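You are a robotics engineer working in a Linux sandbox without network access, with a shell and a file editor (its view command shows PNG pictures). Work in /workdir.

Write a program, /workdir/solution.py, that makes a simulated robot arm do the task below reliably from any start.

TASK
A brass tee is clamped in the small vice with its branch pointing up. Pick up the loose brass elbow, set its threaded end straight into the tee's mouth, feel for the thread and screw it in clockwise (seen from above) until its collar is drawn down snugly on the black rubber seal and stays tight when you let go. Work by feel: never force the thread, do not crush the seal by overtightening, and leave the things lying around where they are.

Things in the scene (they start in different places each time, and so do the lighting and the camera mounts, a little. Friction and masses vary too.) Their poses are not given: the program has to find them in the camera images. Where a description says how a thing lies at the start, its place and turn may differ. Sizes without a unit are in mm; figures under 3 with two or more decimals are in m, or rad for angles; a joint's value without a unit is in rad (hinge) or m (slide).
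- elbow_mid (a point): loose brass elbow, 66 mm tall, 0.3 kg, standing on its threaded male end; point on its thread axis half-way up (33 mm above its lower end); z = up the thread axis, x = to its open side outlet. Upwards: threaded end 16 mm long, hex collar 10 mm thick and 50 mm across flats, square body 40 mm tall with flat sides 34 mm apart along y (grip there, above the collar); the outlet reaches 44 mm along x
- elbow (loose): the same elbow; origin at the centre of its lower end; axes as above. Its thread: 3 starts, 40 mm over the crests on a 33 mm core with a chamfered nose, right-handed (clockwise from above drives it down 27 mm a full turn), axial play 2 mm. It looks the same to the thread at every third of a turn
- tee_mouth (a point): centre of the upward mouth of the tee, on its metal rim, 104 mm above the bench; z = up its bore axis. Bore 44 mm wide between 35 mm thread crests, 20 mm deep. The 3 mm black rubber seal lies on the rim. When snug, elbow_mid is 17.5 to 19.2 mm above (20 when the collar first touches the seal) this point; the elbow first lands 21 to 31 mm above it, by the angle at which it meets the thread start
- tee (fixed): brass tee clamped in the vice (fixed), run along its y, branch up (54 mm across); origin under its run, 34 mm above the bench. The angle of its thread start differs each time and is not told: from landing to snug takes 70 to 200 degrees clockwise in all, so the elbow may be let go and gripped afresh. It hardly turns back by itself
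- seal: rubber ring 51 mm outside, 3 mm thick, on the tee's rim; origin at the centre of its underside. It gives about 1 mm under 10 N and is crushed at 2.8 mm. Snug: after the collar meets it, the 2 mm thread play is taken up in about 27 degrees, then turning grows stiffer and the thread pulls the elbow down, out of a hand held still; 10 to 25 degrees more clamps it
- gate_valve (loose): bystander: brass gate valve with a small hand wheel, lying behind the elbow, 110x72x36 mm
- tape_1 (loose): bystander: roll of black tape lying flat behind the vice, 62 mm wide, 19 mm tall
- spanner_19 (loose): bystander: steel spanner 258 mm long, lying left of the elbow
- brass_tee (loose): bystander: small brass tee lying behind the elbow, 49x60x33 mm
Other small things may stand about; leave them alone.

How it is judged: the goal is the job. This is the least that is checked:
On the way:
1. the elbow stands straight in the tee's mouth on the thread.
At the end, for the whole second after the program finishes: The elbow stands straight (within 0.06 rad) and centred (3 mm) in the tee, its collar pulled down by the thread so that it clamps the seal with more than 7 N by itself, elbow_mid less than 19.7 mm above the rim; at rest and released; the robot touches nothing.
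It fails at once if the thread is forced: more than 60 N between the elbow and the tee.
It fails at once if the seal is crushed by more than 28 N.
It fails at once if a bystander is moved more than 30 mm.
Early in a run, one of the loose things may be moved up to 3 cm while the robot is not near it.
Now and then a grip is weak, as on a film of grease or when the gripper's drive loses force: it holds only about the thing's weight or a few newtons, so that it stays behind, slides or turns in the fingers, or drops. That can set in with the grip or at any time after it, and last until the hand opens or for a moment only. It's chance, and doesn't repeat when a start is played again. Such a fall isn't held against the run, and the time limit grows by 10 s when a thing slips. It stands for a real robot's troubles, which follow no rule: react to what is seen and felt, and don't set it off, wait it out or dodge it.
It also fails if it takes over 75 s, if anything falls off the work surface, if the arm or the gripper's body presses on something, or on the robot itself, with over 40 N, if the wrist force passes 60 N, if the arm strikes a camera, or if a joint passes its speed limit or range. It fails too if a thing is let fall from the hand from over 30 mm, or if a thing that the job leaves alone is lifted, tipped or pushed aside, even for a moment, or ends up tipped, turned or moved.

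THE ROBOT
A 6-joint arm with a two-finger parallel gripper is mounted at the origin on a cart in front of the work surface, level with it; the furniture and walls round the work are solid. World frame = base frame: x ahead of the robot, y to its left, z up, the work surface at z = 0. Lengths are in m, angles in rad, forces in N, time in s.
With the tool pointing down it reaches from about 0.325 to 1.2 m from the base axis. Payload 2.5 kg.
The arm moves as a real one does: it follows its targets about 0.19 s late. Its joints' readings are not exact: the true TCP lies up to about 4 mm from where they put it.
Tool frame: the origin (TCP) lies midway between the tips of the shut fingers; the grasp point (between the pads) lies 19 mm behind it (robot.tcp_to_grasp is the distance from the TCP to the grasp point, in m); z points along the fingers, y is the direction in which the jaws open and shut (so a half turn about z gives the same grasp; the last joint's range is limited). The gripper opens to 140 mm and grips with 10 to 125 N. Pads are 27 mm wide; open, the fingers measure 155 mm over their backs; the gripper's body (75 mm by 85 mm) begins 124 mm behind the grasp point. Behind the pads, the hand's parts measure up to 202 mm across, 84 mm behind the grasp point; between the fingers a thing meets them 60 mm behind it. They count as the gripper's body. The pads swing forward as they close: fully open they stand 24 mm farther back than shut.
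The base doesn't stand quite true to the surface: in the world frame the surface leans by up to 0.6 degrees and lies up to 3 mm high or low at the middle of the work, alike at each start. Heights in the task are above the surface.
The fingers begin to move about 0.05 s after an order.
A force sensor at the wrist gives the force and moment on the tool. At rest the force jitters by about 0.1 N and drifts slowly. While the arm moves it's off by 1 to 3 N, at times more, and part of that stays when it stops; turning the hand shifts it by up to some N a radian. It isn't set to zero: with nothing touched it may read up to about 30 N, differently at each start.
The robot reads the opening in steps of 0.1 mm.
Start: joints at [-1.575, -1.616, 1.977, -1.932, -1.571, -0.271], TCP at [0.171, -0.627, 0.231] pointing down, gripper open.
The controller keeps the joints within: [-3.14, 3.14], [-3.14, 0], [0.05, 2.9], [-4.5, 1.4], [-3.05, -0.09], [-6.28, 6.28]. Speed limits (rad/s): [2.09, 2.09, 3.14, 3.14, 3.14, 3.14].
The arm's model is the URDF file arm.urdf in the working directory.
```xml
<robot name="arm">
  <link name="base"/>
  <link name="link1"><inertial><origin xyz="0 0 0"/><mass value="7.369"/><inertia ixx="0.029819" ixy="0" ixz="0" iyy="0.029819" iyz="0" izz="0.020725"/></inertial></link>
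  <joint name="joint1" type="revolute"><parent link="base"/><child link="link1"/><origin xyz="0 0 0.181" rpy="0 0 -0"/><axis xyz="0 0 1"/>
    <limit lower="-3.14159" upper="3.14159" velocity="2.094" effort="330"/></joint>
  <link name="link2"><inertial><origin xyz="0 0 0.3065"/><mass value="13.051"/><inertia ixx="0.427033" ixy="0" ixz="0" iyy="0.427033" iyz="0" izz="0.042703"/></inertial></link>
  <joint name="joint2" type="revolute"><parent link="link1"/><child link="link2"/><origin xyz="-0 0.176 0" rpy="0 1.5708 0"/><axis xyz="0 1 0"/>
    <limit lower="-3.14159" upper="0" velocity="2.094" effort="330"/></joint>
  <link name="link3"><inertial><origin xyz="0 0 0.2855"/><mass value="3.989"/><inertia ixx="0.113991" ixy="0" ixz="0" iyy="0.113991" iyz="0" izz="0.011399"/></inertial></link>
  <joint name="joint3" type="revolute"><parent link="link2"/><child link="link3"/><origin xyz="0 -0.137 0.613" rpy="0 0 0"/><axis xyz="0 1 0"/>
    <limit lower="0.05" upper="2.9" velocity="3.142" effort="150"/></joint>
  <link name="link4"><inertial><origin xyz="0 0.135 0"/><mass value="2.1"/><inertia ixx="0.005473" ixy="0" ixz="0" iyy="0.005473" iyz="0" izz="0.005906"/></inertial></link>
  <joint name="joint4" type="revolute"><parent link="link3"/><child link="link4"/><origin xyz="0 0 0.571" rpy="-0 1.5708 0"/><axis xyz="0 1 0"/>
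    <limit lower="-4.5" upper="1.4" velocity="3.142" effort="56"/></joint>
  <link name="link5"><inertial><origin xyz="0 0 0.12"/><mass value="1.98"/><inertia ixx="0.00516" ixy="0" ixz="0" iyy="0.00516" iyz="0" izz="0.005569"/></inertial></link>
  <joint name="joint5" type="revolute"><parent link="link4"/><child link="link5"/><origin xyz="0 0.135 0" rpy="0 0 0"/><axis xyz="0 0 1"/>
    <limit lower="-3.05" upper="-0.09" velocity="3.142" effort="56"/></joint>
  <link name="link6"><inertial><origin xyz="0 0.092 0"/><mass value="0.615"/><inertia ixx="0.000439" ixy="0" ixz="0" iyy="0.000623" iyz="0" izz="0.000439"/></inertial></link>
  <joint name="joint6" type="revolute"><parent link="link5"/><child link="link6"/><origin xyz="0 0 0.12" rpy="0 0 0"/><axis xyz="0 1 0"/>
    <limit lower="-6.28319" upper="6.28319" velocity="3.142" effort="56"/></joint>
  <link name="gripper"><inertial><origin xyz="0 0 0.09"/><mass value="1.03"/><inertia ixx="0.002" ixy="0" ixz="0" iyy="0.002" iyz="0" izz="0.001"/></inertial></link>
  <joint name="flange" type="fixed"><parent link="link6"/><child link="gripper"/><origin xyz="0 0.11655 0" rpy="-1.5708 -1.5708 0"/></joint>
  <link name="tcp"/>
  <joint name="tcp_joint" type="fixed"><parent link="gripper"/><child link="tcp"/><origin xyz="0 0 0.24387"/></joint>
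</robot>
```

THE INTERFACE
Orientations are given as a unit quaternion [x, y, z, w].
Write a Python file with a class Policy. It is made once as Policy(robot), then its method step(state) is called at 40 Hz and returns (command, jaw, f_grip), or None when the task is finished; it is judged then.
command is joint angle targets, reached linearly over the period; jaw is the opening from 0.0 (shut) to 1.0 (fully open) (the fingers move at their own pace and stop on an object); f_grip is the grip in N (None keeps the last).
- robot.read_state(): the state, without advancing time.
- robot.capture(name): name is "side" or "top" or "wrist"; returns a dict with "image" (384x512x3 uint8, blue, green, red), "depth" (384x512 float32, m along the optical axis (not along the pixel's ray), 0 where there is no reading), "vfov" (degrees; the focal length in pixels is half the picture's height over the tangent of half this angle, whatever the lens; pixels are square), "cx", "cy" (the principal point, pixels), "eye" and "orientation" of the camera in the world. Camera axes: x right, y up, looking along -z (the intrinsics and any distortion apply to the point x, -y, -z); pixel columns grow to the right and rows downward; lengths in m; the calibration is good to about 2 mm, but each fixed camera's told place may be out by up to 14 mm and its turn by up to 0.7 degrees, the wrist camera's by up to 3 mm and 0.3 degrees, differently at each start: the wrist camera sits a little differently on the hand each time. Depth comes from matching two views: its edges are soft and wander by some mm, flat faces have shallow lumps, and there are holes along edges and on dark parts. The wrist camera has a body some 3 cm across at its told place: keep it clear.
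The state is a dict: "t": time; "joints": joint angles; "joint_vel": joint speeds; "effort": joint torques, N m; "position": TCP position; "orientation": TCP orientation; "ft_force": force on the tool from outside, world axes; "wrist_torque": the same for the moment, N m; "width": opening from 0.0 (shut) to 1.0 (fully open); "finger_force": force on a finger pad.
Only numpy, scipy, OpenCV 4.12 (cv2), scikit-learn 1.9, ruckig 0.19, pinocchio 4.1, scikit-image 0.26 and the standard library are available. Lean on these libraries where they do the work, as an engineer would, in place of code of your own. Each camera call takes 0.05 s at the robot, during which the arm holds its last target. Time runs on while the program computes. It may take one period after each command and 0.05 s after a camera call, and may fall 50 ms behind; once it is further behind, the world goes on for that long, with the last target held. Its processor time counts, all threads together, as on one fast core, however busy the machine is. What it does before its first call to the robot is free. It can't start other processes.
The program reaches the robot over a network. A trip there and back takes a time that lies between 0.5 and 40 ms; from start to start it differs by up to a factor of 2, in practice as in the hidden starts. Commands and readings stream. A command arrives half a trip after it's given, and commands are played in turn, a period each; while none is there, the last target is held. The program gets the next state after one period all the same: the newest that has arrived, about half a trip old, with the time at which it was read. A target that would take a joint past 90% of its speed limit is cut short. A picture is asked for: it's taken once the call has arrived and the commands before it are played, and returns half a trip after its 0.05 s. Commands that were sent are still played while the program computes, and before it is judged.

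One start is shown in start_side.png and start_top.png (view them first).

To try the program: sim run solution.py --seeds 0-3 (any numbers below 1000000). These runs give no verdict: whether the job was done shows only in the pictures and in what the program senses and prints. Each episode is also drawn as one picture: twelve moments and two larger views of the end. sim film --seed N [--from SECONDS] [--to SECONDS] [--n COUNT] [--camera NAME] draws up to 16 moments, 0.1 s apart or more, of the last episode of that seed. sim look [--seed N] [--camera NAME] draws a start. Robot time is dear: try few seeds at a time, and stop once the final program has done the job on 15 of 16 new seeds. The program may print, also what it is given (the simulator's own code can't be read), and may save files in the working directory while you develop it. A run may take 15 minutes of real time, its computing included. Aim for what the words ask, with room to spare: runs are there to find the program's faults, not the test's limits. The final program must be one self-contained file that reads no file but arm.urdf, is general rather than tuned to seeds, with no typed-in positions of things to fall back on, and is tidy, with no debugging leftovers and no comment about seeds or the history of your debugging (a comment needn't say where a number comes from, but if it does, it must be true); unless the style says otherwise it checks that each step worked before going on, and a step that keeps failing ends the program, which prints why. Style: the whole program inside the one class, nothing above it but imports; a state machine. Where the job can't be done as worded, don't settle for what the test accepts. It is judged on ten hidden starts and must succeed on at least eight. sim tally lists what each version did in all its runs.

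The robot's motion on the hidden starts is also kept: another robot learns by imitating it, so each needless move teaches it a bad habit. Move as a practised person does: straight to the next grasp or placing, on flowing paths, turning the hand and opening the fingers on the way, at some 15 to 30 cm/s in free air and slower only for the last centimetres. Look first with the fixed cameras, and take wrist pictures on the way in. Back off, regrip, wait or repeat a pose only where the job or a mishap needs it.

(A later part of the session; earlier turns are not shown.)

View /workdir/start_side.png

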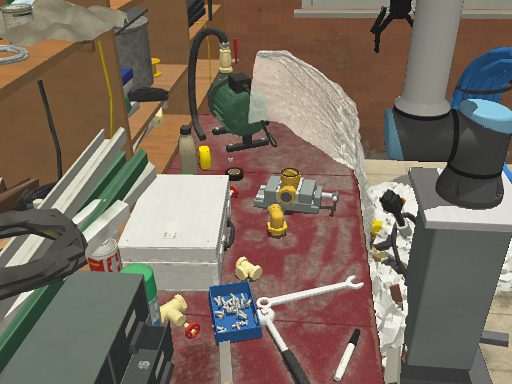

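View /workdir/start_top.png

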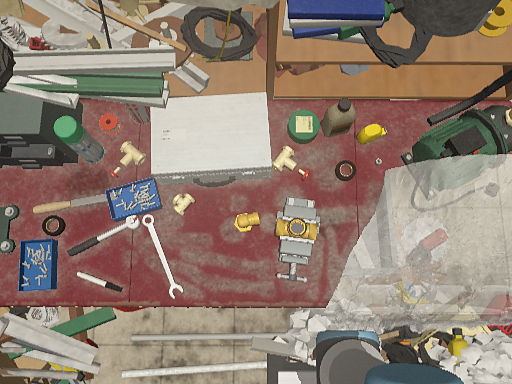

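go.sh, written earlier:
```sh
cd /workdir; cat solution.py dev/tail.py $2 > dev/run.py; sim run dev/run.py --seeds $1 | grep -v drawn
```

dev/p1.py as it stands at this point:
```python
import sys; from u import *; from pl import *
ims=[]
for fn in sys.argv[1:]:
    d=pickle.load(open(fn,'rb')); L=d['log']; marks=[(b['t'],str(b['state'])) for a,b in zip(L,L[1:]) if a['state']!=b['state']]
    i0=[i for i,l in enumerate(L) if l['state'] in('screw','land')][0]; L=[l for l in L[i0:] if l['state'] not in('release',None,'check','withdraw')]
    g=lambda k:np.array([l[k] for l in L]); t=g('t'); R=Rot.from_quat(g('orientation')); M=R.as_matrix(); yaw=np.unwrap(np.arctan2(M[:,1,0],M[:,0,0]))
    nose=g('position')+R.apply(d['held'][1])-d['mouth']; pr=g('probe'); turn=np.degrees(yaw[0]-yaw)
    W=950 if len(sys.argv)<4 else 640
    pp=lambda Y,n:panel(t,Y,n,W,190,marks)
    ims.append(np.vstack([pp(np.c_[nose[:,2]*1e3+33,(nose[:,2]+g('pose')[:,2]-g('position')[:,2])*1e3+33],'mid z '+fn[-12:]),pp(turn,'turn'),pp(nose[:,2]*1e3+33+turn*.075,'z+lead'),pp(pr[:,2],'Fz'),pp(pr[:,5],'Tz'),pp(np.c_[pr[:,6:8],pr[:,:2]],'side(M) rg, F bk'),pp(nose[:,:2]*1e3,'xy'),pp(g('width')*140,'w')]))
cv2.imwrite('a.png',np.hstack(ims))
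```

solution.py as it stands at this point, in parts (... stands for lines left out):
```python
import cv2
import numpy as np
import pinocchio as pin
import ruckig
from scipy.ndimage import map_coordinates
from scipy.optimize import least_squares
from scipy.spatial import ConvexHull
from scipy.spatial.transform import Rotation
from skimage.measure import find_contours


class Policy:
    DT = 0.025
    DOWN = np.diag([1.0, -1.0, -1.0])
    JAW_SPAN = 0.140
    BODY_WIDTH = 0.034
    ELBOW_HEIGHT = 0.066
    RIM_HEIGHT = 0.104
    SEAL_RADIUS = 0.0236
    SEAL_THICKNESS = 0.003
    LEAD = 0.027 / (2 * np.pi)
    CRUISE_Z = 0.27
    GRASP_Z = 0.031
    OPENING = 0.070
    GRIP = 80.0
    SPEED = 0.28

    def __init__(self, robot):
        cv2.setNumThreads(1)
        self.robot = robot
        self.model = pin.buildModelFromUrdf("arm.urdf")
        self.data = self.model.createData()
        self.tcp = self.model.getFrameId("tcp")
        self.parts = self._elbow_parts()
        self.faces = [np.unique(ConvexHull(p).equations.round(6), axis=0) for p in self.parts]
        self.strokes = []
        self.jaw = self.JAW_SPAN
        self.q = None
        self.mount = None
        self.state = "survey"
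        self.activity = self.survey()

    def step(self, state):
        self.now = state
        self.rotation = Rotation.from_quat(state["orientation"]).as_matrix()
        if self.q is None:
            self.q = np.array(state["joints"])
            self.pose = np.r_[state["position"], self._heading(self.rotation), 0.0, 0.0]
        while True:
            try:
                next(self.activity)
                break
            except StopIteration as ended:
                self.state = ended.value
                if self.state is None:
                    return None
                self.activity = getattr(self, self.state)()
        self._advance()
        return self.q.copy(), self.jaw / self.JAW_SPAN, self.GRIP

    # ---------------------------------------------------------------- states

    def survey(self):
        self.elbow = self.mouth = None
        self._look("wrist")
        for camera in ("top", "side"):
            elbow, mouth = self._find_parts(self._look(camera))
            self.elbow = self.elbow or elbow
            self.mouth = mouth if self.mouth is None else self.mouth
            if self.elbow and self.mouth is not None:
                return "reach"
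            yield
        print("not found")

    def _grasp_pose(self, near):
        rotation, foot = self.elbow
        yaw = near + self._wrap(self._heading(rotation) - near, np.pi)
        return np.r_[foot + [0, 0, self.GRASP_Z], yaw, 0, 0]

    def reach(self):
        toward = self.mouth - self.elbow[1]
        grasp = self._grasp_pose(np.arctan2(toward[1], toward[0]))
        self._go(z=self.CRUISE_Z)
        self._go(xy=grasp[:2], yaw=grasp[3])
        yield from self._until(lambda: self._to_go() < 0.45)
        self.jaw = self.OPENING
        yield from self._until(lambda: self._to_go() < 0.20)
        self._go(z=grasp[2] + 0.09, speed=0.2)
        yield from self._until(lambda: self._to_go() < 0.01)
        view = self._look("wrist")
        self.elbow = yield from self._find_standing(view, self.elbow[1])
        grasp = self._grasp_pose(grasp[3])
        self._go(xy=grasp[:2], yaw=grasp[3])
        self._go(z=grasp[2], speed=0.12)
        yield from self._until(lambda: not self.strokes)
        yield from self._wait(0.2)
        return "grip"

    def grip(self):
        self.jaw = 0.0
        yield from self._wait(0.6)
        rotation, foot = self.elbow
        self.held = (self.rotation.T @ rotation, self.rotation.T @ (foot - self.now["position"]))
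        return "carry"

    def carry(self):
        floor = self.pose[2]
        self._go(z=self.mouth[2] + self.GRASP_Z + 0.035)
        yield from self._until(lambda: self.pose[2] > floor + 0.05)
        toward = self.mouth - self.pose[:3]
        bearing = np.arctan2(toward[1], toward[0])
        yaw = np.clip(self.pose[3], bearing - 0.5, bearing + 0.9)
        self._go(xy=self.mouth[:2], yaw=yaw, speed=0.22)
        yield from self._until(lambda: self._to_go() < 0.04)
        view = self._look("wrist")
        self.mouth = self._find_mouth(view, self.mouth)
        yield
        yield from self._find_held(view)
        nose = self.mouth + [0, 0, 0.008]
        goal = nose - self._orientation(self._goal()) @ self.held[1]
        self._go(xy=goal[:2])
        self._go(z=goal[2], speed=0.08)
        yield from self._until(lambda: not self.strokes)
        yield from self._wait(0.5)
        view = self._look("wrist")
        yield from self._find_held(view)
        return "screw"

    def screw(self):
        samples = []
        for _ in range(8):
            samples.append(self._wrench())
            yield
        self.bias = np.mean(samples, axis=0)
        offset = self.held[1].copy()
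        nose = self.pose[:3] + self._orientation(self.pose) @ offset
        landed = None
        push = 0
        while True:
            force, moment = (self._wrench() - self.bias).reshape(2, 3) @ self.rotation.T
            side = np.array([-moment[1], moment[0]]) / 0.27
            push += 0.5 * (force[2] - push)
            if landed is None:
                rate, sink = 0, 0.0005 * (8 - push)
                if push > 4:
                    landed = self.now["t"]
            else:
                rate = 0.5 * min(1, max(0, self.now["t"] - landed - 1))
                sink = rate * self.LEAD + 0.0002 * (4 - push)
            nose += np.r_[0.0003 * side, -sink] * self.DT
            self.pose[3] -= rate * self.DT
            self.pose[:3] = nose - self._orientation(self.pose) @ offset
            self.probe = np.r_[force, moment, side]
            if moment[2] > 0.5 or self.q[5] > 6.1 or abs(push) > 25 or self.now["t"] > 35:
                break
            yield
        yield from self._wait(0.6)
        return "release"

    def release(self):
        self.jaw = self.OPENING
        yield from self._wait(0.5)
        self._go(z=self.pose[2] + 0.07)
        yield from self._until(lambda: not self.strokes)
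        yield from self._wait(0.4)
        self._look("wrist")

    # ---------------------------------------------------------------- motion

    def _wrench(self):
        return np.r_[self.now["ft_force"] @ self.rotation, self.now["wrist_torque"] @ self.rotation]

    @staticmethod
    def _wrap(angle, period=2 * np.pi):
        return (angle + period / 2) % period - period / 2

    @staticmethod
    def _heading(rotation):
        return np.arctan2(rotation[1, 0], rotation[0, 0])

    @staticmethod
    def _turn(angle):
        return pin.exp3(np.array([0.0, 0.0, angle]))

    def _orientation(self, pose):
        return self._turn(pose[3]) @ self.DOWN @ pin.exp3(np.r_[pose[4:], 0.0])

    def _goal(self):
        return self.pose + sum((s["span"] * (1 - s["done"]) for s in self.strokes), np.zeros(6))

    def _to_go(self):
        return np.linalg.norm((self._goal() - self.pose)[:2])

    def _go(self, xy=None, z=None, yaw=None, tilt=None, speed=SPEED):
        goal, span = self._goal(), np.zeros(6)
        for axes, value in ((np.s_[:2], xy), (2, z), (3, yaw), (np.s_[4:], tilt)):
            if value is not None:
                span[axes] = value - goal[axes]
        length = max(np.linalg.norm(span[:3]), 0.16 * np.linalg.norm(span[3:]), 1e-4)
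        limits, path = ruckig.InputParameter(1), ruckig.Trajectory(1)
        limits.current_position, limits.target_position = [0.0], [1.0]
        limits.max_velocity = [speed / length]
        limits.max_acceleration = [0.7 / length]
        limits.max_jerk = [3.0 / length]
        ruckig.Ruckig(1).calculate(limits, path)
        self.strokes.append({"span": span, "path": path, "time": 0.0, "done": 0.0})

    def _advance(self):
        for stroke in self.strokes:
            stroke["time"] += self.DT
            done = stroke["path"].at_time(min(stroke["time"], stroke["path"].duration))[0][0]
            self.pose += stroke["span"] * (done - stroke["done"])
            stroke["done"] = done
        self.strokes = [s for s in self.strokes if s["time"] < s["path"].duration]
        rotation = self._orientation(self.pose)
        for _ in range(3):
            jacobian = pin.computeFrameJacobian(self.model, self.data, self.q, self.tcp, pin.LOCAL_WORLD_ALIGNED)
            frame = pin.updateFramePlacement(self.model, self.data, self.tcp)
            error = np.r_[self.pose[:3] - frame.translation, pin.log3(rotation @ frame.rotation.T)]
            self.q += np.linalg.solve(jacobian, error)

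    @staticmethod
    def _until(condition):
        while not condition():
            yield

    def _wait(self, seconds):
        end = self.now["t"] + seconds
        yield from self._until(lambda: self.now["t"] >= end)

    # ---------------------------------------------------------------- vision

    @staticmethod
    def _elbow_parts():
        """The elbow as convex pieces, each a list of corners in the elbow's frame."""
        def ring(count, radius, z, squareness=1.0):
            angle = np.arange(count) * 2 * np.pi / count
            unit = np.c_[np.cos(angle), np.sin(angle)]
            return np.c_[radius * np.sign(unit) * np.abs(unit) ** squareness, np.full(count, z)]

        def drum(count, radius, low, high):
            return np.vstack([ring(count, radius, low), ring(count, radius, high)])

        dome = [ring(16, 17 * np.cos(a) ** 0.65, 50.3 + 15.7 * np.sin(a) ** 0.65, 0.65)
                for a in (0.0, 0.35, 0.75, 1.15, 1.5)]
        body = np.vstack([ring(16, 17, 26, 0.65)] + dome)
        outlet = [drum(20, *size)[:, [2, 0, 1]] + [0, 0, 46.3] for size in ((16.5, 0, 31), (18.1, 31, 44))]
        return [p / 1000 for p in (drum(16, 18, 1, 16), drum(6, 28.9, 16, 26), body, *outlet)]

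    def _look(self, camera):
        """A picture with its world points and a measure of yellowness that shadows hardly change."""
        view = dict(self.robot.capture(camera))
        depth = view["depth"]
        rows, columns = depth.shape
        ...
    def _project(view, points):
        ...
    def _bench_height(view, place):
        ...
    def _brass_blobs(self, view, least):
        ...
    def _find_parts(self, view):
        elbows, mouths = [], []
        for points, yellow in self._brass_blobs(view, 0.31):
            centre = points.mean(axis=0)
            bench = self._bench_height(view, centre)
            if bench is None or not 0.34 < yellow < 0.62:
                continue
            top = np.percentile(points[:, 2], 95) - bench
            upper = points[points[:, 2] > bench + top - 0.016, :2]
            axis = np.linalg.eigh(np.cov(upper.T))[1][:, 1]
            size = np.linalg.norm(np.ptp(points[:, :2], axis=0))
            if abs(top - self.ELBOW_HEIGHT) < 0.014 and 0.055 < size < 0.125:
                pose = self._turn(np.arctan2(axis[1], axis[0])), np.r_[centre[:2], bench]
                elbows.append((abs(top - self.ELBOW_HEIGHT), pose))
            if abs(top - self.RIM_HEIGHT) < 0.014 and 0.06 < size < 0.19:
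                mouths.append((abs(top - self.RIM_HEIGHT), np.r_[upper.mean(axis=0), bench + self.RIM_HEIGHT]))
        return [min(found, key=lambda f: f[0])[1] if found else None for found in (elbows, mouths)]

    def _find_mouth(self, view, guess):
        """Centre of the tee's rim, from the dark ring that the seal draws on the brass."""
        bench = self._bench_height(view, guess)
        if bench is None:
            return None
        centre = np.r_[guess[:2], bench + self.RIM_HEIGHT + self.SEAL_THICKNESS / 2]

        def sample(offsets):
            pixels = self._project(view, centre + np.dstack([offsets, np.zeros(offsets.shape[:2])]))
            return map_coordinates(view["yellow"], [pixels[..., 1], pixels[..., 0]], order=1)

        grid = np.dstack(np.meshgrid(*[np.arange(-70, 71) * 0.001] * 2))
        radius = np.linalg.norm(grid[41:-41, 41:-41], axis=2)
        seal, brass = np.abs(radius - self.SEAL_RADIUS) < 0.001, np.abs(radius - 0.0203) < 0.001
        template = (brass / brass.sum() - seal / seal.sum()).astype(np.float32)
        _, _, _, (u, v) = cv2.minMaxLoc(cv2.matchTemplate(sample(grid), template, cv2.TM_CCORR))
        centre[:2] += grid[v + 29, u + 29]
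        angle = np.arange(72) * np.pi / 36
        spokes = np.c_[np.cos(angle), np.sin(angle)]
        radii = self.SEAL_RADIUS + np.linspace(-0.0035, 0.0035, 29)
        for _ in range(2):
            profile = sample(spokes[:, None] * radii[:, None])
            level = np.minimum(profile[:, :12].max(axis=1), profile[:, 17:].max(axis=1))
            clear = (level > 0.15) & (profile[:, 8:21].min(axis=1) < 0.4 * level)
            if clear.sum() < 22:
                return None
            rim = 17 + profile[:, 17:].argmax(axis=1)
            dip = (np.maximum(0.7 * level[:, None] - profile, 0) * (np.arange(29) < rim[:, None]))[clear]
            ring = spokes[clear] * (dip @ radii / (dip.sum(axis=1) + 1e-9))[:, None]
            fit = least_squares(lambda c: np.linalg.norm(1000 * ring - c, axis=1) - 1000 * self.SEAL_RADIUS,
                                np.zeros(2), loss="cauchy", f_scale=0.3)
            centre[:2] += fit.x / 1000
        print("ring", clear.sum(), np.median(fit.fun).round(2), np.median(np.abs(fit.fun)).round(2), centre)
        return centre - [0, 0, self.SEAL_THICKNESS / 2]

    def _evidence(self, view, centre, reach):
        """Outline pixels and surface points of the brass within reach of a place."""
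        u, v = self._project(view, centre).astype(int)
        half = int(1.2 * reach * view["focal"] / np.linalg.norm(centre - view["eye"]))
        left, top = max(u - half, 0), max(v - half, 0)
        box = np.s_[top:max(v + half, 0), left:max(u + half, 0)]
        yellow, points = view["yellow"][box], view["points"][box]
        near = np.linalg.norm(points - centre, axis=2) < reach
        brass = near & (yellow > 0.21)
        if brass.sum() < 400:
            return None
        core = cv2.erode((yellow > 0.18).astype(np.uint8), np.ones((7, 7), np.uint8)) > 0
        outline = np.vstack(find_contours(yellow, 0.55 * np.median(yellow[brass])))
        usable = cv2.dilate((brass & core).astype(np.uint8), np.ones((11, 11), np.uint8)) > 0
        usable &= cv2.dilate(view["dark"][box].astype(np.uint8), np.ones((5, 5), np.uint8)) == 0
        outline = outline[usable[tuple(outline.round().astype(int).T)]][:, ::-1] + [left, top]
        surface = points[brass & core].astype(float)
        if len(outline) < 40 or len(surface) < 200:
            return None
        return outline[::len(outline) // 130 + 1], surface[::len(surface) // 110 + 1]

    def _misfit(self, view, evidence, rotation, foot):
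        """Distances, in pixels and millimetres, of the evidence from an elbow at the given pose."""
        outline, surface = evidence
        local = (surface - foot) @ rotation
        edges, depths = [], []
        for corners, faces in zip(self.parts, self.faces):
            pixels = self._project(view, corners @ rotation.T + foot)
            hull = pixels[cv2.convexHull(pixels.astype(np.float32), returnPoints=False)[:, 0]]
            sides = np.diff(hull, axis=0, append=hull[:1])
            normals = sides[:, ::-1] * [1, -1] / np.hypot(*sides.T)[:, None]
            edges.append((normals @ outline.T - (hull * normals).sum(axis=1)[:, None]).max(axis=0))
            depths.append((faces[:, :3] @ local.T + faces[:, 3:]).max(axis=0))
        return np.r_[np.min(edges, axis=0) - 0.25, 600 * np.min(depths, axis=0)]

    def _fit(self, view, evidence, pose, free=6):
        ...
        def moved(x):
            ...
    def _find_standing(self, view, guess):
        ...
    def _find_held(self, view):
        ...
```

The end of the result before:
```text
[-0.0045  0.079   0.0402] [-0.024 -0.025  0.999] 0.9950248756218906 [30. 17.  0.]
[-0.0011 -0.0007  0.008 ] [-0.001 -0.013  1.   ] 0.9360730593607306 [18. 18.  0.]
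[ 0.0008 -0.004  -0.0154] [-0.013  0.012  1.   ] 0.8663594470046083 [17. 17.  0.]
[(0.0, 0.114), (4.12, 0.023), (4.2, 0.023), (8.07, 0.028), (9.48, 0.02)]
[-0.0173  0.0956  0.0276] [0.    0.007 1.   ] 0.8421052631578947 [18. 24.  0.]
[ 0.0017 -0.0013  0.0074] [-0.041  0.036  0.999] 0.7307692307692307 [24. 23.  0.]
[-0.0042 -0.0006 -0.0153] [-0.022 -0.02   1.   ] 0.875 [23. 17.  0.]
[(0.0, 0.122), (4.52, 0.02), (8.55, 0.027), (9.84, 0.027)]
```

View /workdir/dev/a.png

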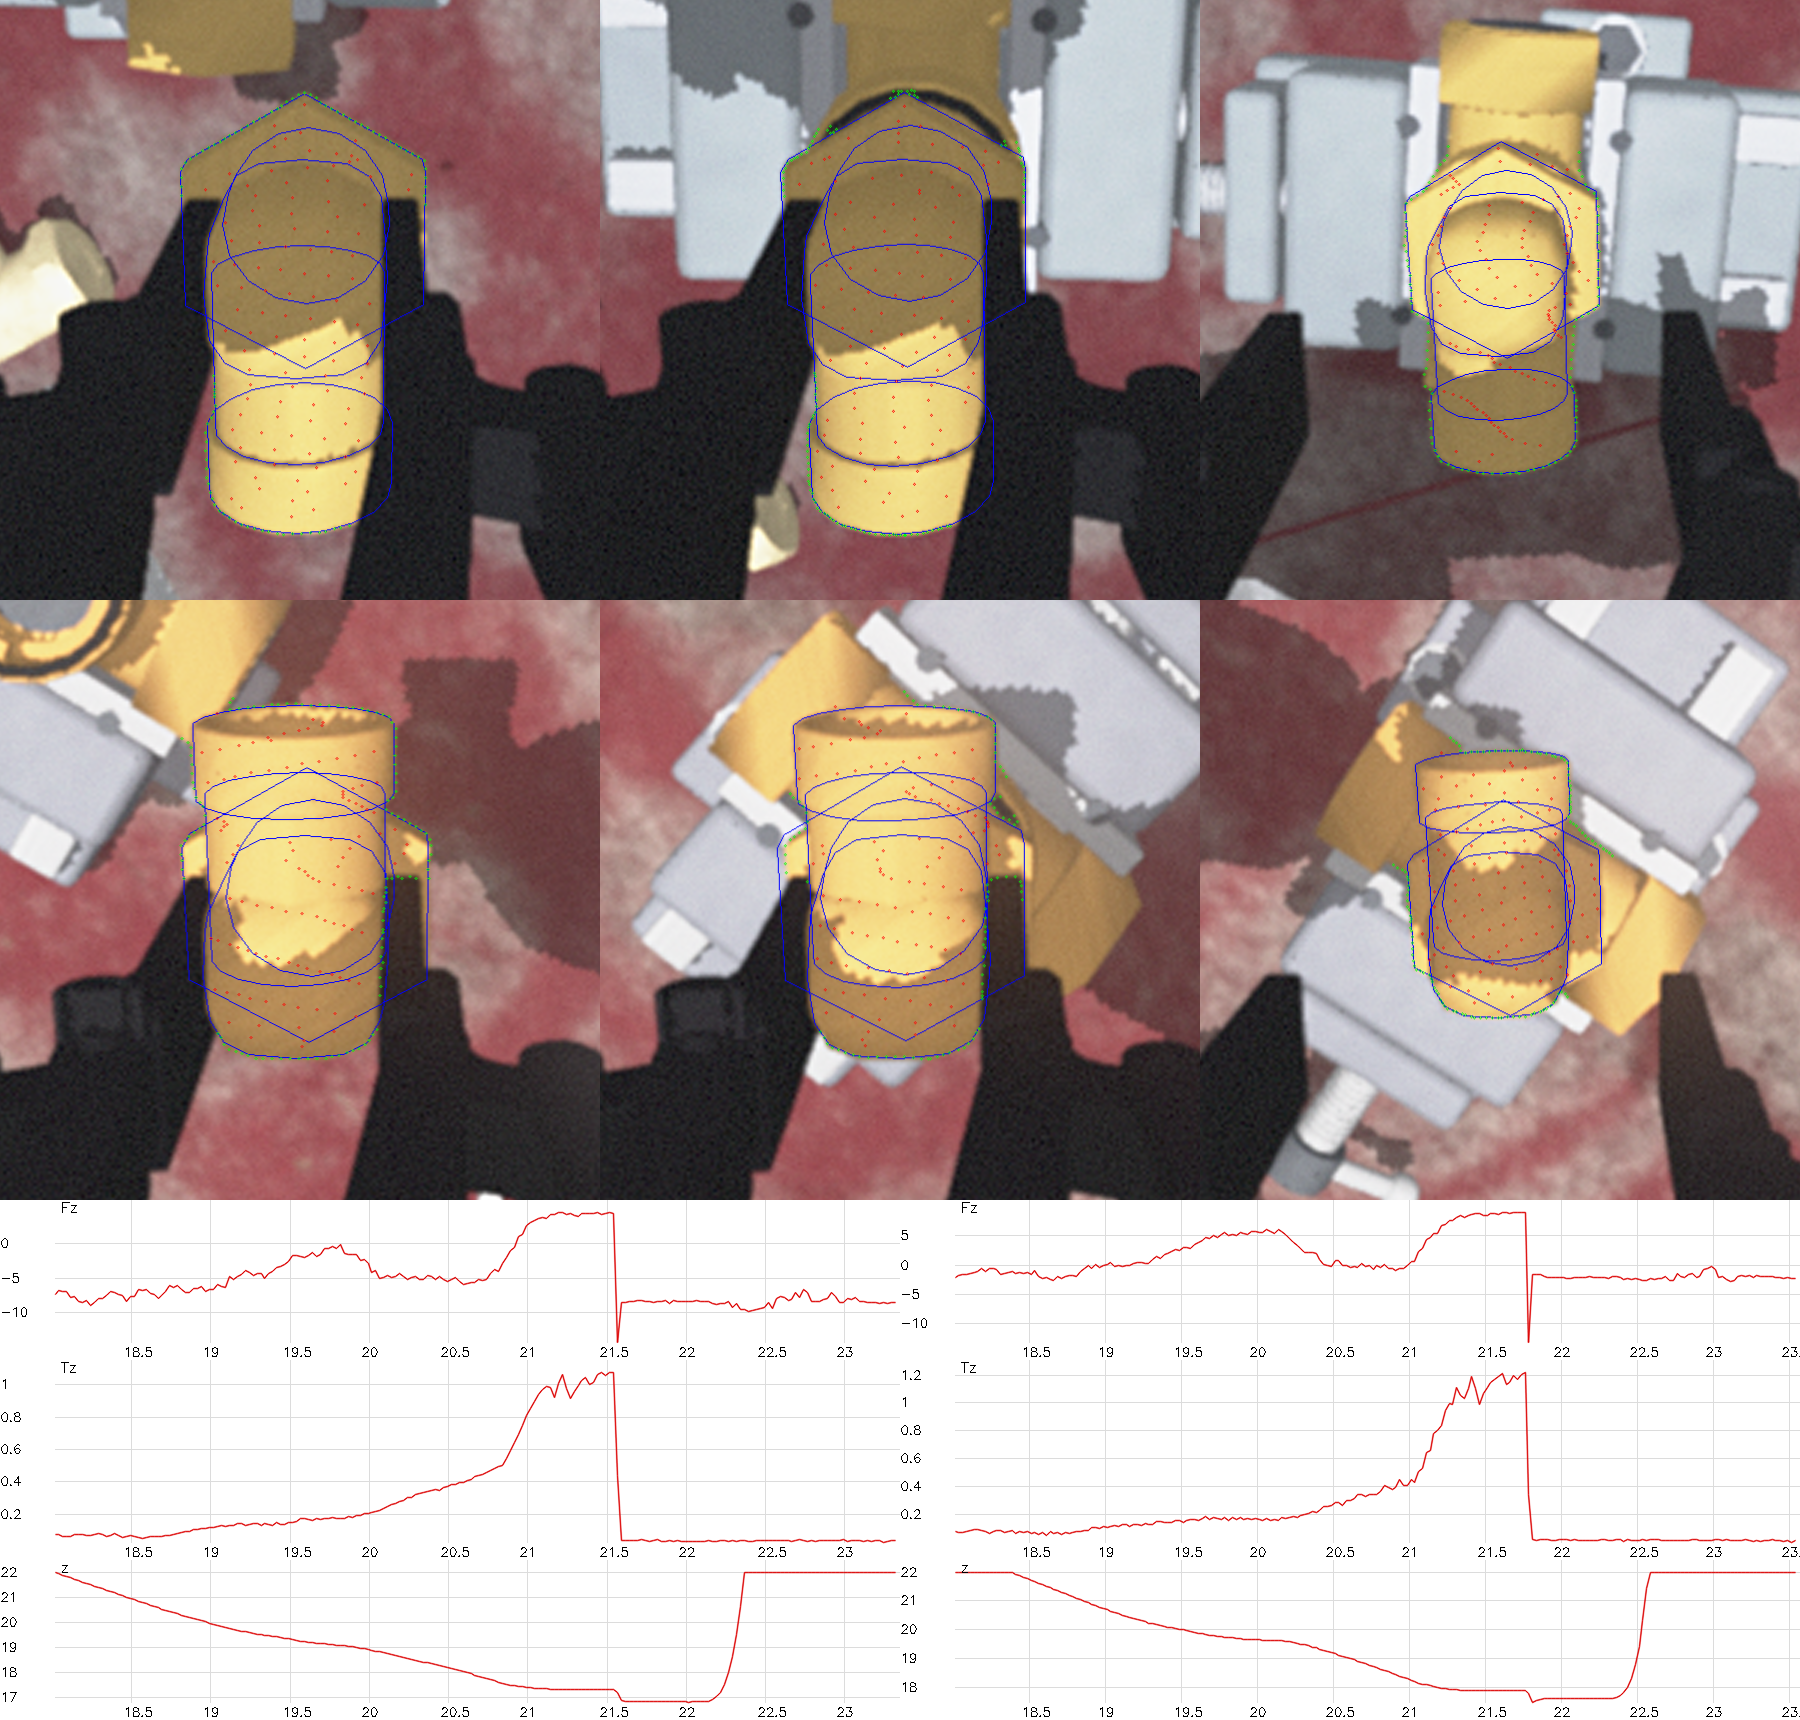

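```bash
cd /workdir; mkdir -p dev/old; mv dev/r_*.pkl dev/old; python - <<'E'
s=open('/workdir/solution.py').read()
motion=s[s.index("    @staticmethod\n    def _wrap"):s.index("    def _evidence")]
misfit=s[s.index("    def _misfit"):s.index("    def _fit(")]
head='''import cv2
import numpy as np
import pinocchio as pin
import ruckig
from scipy.ndimage import map_coordinates
from scipy.optimize import least_squares
from scipy.spatial import ConvexHull
from scipy.spatial.transform import Rotation
from skimage.measure import find_contours


class Policy:
    DT = 0.025
    UP = np.array([0.0, 0.0, 1.0])
    DOWN = np.diag([1.0, -1.0, -1.0])
    JAW_SPAN = 0.140
    ELBOW_HEIGHT = 0.066
    RIM_HEIGHT = 0.104
    SEAL_RADIUS = 0.0236
    SEAL_THICKNESS = 0.003
    SEAL_STIFFNESS = 10e3
    LEAD = 0.027 / (2 * np.pi)
    CRUISE_Z = 0.27
    GRASP_Z = 0.031
    OPENING = 0.066
    GRIP = 80.0
    SPEED = 0.28
    PUSH = 5.0
    SQUEEZE = 0.00165
    LEVER = 0.27

    def __init__(self, robot):
        cv2.setNumThreads(1)
        self.robot = robot
        self.model = pin.buildModelFromUrdf("arm.urdf")
        self.data = self.model.createData()
        self.tcp = self.model.getFrameId("tcp")
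        self.parts = self._elbow_parts()
        self.faces = [np.unique(ConvexHull(p).equations.round(6), axis=0) for p in self.parts]
        self.strokes = []
        self.jaw = self.JAW_SPAN
        self.q = self.mount = self.elbow = self.mouth = self.held = None
        self.state = "survey"
        self.activity = self.survey()

    def step(self, state):
        self.now = state
        self.rotation = Rotation.from_quat(state["orientation"]).as_matrix()
        self.width = state["width"] * self.JAW_SPAN
        if self.q is None:
            self.q = np.array(state["joints"])
            self.pose = np.r_[state["position"], self._heading(self.rotation), 0.0, 0.0]
        while True:
            try:
                next(self.activity)
                break
            except StopIteration as ended:
                self.state = ended.value
                if self.state is None:
                    return None
                self.activity = getattr(self, self.state)()
        self._advance()
        return self.q.copy(), self.jaw / self.JAW_SPAN, self.GRIP

    # ---------------------------------------------------------------- states

    def survey(self):
        self._look("wrist")
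        for camera in ("top", "side"):
            elbow, mouth = self._find_parts(self._look(camera))
            self.elbow = self.elbow or elbow
            self.mouth = mouth if self.mouth is None else self.mouth
            if self.elbow and self.mouth is not None:
                return "reach"
            yield
        print("not found")

    def _grasp_pose(self, near):
        rotation, foot = self.elbow
        yaw = near + self._wrap(self._heading(rotation) - near, np.pi)
        return np.r_[foot + [0, 0, self.GRASP_Z], yaw, 0, 0]

    def reach(self):
        toward = self.mouth - self.elbow[1]
        grasp = self._grasp_pose(np.arctan2(toward[1], toward[0]))
        self._go(z=self.CRUISE_Z)
        self._go(xy=grasp[:2], yaw=grasp[3])
        yield from self._until(lambda: self._to_go() < 0.45)
        self.jaw = self.OPENING
        yield from self._until(lambda: self._to_go() < 0.20)
        self._go(z=grasp[2] + 0.08, speed=0.2)
        yield from self._until(lambda: self._to_go() < 0.02)
        view = self._look("wrist")
        self.elbow = yield from self._find_standing(view, self.elbow[1])
        grasp = self._grasp_pose(grasp[3])
        self._go(xy=grasp[:2], yaw=grasp[3])
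        self._go(z=grasp[2], speed=0.12)
        yield from self._arrive()
        return "grip"

    def grip(self):
        self.jaw = 0.0
        yield from self._wait(0.45)
        rotation, foot = self.elbow
        facing = np.sign(self.rotation[:, 0] @ rotation[:, 0])
        self.held = np.diag([facing, -facing, -1.0]), self.rotation.T @ (foot - self.now["position"])
        return "carry"

    def carry(self):
        floor = self.pose[2]
        self._go(z=self.mouth[2] + self.GRASP_Z + 0.035)
        yield from self._until(lambda: self.pose[2] > floor + 0.05)
        toward = self.mouth - self.pose[:3]
        bearing = np.arctan2(toward[1], toward[0])
        yaw = np.clip(self.pose[3], bearing - 0.5, bearing + 0.9)
        self._go(xy=self.mouth[:2], yaw=yaw, speed=0.22)
        yield from self._until(lambda: self._to_go() < 0.04)
        if self.width < 0.02:
            print("LOST")
            yield from self._wait(1.5)
            self._look("wrist")
            return None
        view = self._look("wrist")
        self.mouth = self._find_mouth(view, self.mouth)
        yield
        yield from self._find_held(view)
        goal = self.mouth + 0.004 * self.UP - self._orientation(self._goal()) @ self.held[1]
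        self._go(xy=goal[:2])
        self._go(z=goal[2], speed=0.06)
        yield from self._until(lambda: self._goal()[2] > self.pose[2] - 0.0003)
        return "land"

    def _wrench(self):
        return np.r_[self.now["ft_force"] @ self.rotation, self.now["wrist_torque"] @ self.rotation]

    def _height(self):
        """Height of the elbow's middle above the rim, going by the hand."""
        return (self.now["position"] + self.rotation @ self.held[1] - self.mouth)[2] + self.ELBOW_HEIGHT / 2

    def _feel(self):
        force, moment = (self._wrench() - self.bias).reshape(2, 3) @ self.rotation.T
        self.push += 0.5 * (force[2] - self.push)
        self.torque += 0.4 * (moment[2] - self.torque)
        self.side = np.array([-moment[1], moment[0], 0.0]) / self.LEVER
        self.probe = np.r_[force, moment, self.side[:2]]

    def _drive(self, rate, sink):
        """One period of turning clockwise about the elbow's axis and sinking, giving way to side loads."""
        before = self._orientation(self.pose)
        pivot = self.held[1] * [1, 0, 1]
        self.runout += 0.0004 * abs(rate) * self.DT * (self.side @ before)
        self.pose[3] -= rate * self.DT
        self.pose[:3] += (before - self._orientation(self.pose)) @ pivot
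        self.pose[:3] += (0.0003 * self.side + rate * (before @ self.runout) - sink * self.UP) * self.DT
        yield
        self._feel()

    def _press(self):
        return 0.00015 * (self.PUSH - self.push)

    def _turned(self):
        """How far the hand has still to turn to reach its target."""
        return self._wrap(self._heading(self.rotation) - self.pose[3])

    def land(self):
        samples = []
        while self._height() > 0.0365 or len(samples) < 6:
            samples.append(self._wrench())
            self.pose[2] -= 0.007 * self.DT
            yield
        self.bias = np.median(samples[-8:], axis=0)
        self.push = self.torque = 0.0
        self.runout = np.zeros(3)
        self._feel()
        while self.push < 2.5 and self._height() > 0.012:
            yield from self._drive(0.0, 0.007)
        self.pose[2] = self.now["position"][2]
        print("landed", round(self._height() * 1e3, 2))
        before = self.held
        yield from self._find_held(self._look("wrist"))
        self.held = before
        return "screw"

    def screw(self):
        rate = 0.0
        while True:
            clear = self._height() - 0.0225 - self.LEAD * self._turned()
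            rate = min(rate + 2.5 * self.DT, np.clip(0.4 + 2.5 * clear / self.LEAD, 0.4, 1.1))
            yield from self._drive(rate, rate * self.LEAD + self._press())
            if self._height() < 0.022 and self.push > self.PUSH + 2.5 and rate > 0.39:
                return "take_up"
            if self.torque > 0.25 or self.q[5] > 6.1:
                print("STOP in screw")
                return "release"

    def take_up(self):
        self.pose[2] = self.now["position"][2]
        start = self.pose[3]
        history = []
        while True:
            yield from self._drive(0.4, 0.0)
            history.append((self.push, self._height()))
            if len(history) > 16:
                push, height = np.median(history[-16:-4], axis=0)
                if self.push < push - 3.0:
                    self.touch = height + push / self.SEAL_STIFFNESS
                    print("pull after", np.degrees(start - self.pose[3]).round(1), "push", push.round(1), "touch", round(self.touch * 1e3, 2), "T", self.torque.round(3))
                    return "tighten"
            if self.torque > 0.25:
                print("STOP in take_up")
                return "release"

    def tighten(self):
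        start = self.pose[3]
        self.pose[2] -= self.LEAD * self._turned()
        while True:
            left = (self._height() - self.touch + self.SQUEEZE) / self.LEAD - 0.8 * self._turned()
            if left < 0 or self.torque > 0.36:
                break
            rate = np.clip(4 * left, 0.12, 0.4)
            yield from self._drive(rate, 0.8 * rate * self.LEAD + 0.00015 * (2 - self.push))
        for _ in range(12):
            yield from self._drive(0.0, 0.0)
        print("tight after", np.degrees(start - self.pose[3]).round(1), "squeeze", round((self.touch - self._height()) * 1e3, 2), "T", self.torque.round(3), "push", self.push.round(1))
        return "release"

    def release(self):
        self.elbow = self.rotation @ self.held[0], self.now["position"] + self.rotation @ self.held[1]
        self.jaw = self.OPENING - 0.01
        yield from self._until(lambda: self.width > 0.045)
        self._feel()
        print("free", self.probe.round(2))
        self._go(z=self.pose[2] + 0.08, speed=0.2)
        yield from self._arrive()
        view = self._look("wrist")
        rotation, foot = self.elbow
        evidence = self._evidence(view, foot + rotation @ [0.008, 0, 0.045], self.mouth[2] + 0.005)
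        (rotation, foot), share = yield from self._fit(view, evidence, self.elbow, [self.UP])
        print("final", ((foot - self.mouth) * 1e3 + [0, 0, 33]).round(2), round(share, 2), "by bench", round((foot[2] - self._bench_height(view, foot) - self.RIM_HEIGHT) * 1e3 + 33, 2))

    # ---------------------------------------------------------------- motion

    def _arrive(self):
        yield from self._until(lambda: not self.strokes)
        end = self.now["t"] + 0.5
        yield from self._until(lambda: self.now["t"] > end or np.linalg.norm(self.pose[:3] - self.now["position"]) < 0.0015)

'''
vision='''    def _evidence(self, view, centre, floor, reach=0.058):
        """Outline pixels and surface points of the brass near a place and above a height."""
        u, v = self._project(view, centre).astype(int)
        half = int(1.1 * reach * view["focal"] / np.linalg.norm(centre - view["eye"]))
        left, top = max(u - half, 0), max(v - half, 0)
        box = np.s_[top:max(v + half, 0), left:max(u + half, 0)]
        yellow, points = view["yellow"][box], view["points"][box]
        brass = (np.linalg.norm(points - centre, axis=2) < reach) & (points[..., 2] > floor) & (yellow > 0.21)
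        if brass.sum() < 400:
            return None
        five, seven = np.ones((5, 5), np.uint8), np.ones((7, 7), np.uint8)
        core = brass & (cv2.erode((yellow > 0.18).astype(np.uint8), seven) > 0)
        fingers = (view["image"][box][..., 2] < 80) & ~(points[..., 2] < floor)
        fingers = cv2.dilate(cv2.erode(fingers.astype(np.uint8), five), five, iterations=2) > 0
        usable = (cv2.dilate(core.astype(np.uint8), np.ones((11, 11), np.uint8)) > 0) & ~fingers
        outline = np.vstack(find_contours(yellow, 0.55 * np.median(yellow[brass])) + [np.empty((0, 2))])
        outline = outline[usable[tuple(outline.round().astype(int).T)]][:, ::-1] + [left, top]
        surface = points[core].astype(float)
        if len(outline) < 40 or len(surface) < 200:
            return None
        return outline[::len(outline) // 130 + 1], surface[np.random.default_rng(0).choice(len(surface), 110, False)]

'''+misfit+'''    def _likeliest(self, view, evidence, poses):
        return min(poses, key=lambda pose: np.log1p(self._misfit(view, evidence, *pose) ** 2 / 9).sum())

    def _fit(self, view, evidence, pose, axes, scales=(3.0, 0.6)):
        """Refine an elbow's place and its turn about the given axes; also the share of evidence it explains."""
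        rotation, foot = pose
        middle = 0.04 * self.UP
        pivot = foot + rotation @ middle
        axes = np.reshape(axes, (-1, 3))

        def moved(x):
            turned = pin.exp3(x[3:] @ axes / 30) @ rotation
            return turned, pivot + x[:3] / 1000 - turned @ middle

        x = np.zeros(3 + len(axes))
        for scale in scales:
            fit = least_squares(lambda x: self._misfit(view, evidence, *moved(x - 10)), x + 10,
                                loss="cauchy", f_scale=scale, max_nfev=7, ftol=3e-3)
            x = fit.x - 10
            yield
        return moved(x), np.mean(np.abs(fit.fun) < 1.2)

    def _find_standing(self, view, guess):
        blobs = [p for p, _ in self._brass_blobs(view, 0.22) if len(p) > 600
                 and abs(np.percentile(p[:, 2], 95) - guess[2] - self.ELBOW_HEIGHT) < 0.025]
        points = min(blobs, key=lambda p: np.linalg.norm(p.mean(axis=0) - guess))
        top = np.percentile(points[:, 2], 97)
        upper = points[points[:, 2] > top - 0.016, :2]
        axis = np.linalg.eigh(np.cov(upper.T))[1][:, 1]
        centre = np.r_[upper.mean(axis=0), top - self.ELBOW_HEIGHT]
        evidence = self._evidence(view, centre + [0, 0, 0.04], centre[2] + 0.012)
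        yield
        poses = [(self._turn(np.arctan2(a[1], a[0])), centre - 0.015 * np.r_[a, 0]) for a in (axis, -axis)]
        pose, share = yield from self._fit(view, evidence, self._likeliest(view, evidence, poses), [self.UP])
        print("standing", pose[1].round(4), round(self._heading(pose[0]), 2), round(share, 2))
        return pose

    def _find_held(self, view):
        hand, tcp = view["hand"], view["tcp"]
        rotation, foot = hand @ self.held[0], tcp + hand @ self.held[1]
        evidence = self._evidence(view, foot + rotation @ [0.008, 0, 0.04], self.mouth[2] + 0.005)
        poses = [(turn @ rotation, tcp + turn @ (foot - tcp) + slide * hand[:, 2])
                 for turn in (pin.exp3(lean * hand[:, 1]) for lean in (0.0, -0.3, 0.3))
                 for slide in (0.0, 0.008, 0.016, 0.024)]
        pose = self._likeliest(view, evidence, poses)
        yield
        (turned, foot), share = yield from self._fit(view, evidence, pose, [hand[:, 1]])
        lean = pin.log3(turned @ rotation.T) @ hand[:, 1]
        if abs(lean) < 0.05:
            pose = rotation, foot + (turned - rotation) @ (0.04 * self.UP)
            (turned, foot), share = yield from self._fit(view, evidence, pose, [], (0.6,))
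        before = self.held
        self.held = hand.T @ turned, hand.T @ (foot - tcp)
        print("held", (before[1] * 1e3).round(1), "->", (self.held[1] * 1e3).round(1), "lean", round(lean, 3), round(share, 2), self.held[0][0, 0].round())
'''
s=head+motion+vision
s=s.replace('''        print("ring", clear.sum(), np.median(fit.fun).round(2), np.median(np.abs(fit.fun)).round(2), centre)''','''        print("ring", clear.sum(), np.median(np.abs(fit.fun)).round(2), centre.round(4))''').replace("yellow < 0.62","yellow < 0.57")
open('/workdir/solution.py','w').write(s)
E
cd dev; sed -i "s/pp(g('width')\*140,'w')/pp(np.c_[g('width')*140,g('finger_force')],'w, ff')/" p1.py; bash go.sh 0-3; python p1.py $(ls r_*.pkl|tail -3)
```

View /workdir/dev/a.png

```text
seed 0: ran (18.67 s, 0.07 s of it while the program computed)
  peaks (forces smoothed over 0.04 s; joint_speed as a share of its limit): {'wrist_N': 9.54, 'joint_speed': 0.36}
  printed:
    0.00 reach
    standing [0.544  0.2951 0.0021] 1.22 0.99
    5.52 grip
    5.97 carry
    ring 71 0.09 [0.5662 0.0321 0.1071]
    held [ 0.4  0.5 31.5] -> [-0.1  0.5 32.7] lean -0.028 0.99 -1.0
    8.78 land
    landed 27.96
    held [-0.1  0.5 32.7] -> [ 0.5  0.7 32.3] lean -0.011 0.92 -1.0
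    10.38 screw
    13.96 take_up
    pull after 17.8 push 4.7 touch 20.02 T 0.105
    14.73 tighten
    tight after 13.6 squeeze 1.65 T 0.225 push 3.5
    16.03 release
    free [ 3.01  1.27  3.76  0.05 -0.13 -0.01  0.48  0.2 ]
    final [ 0.64 -3.34 18.93] 0.92 by bench 18.87
    17.37 None
    /workdir/dev/r_17135013883.pkl cpu max 0.658
seed 1: ran (18.36 s, 0.17 s of it while the program computed)
  peaks (forces smoothed over 0.04 s; joint_speed as a share of its limit): {'wrist_N': 14.86, 'joint_speed': 0.43}
  printed:
    0.00 reach
    standing [5.199e-01 4.430e-01 4.000e-04] -2.7 0.95
    5.85 grip
    6.30 carry
    ring 57 0.12 [0.5478 0.1262 0.1051]
    held [ 0.6 -0.  31.6] -> [ 1.4 -2.  31.5] lean 0.003 0.96 1.0
    9.07 land
    landed 30.19
    held [ 1.4 -2.  31.5] -> [ 1.3 -1.9 31.7] lean 0.004 0.86 1.0
    10.43 screw
    13.91 take_up
    pull after 16.6 push 7.6 touch 21.47 T 0.099
    14.63 tighten
    tight after 8.9 squeeze 1.66 T 0.267 push 3.1
    15.71 release
    free [-1.45 -4.51  4.18  0.01 -0.06 -0.01  0.2   0.03]
    final [-4.91 -1.81 19.5 ] 0.85 by bench 19.47
    17.05 None
    /workdir/dev/r_17136273580.pkl cpu max 0.648
seed 2: ran (20.47 s, 1.19 s of it while the program computed)
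  peaks (forces smoothed over 0.04 s; joint_speed as a share of its limit): {'wrist_N': 11.93, 'joint_speed': 0.42}
  printed:
    0.00 reach
    standing [0.4709 0.4103 0.0018] -0.66 0.88
    6.71 grip
    7.18 carry
    ring 51 0.11 [0.5138 0.0445 0.1074]
    held [-0.3  0.6 31.6] -> [-0.6  0.6 32.6] lean 0.011 0.95 1.0
    10.47 land
    landed 26.15
    held [-0.6  0.6 32.6] -> [-0.9  0.7 32.8] lean 0.024 0.87 1.0
    12.33 screw
    15.73 take_up
    pull after 16.6 push 4.2 touch 19.61 T 0.111
    16.46 tighten
    tight after 14.9 squeeze 1.67 T 0.273 push 3.7
    17.83 release
    free [-1.35 -2.95  3.94  0.04 -0.    0.02  0.    0.14]
    final [ 3.85  2.35 17.58] 0.92 by bench 17.89
    19.17 None
    /workdir/dev/r_17132464154.pkl cpu max 1.834
seed 3: ran (18.81 s, 0.92 s of it while the program computed)
  peaks (forces smoothed over 0.04 s; joint_speed as a share of its limit): {'wrist_N': 19.38, 'joint_speed': 0.36}
  printed:
    0.00 reach
    standing [0.5403 0.2745 0.0035] -0.98 0.98
    5.95 grip
    6.40 carry
    ring 72 0.14 [0.5663 0.0647 0.1085]
    held [-0.2  0.5 31.5] -> [-0.1  0.  32.6] lean 0.01 0.93 1.0
    8.99 land
    landed 26.21
    held [-0.1  0.  32.6] -> [-0.3  0.1 32.7] lean 0.017 0.89 1.0
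    10.96 screw
    14.13 take_up
    pull after 20.6 push 6.6 touch 20.22 T 0.096
    15.03 tighten
    tight after 10.4 squeeze 1.66 T 0.297 push 3.1
    16.16 release
    free [ 3.58  0.12  4.35  0.03 -0.04 -0.01  0.14  0.11]
    final [ 0.3  -0.29 18.32] 0.94 by bench 18.18
    17.50 None
    /workdir/dev/r_17133900675.pkl cpu max 1.418
4 run
```

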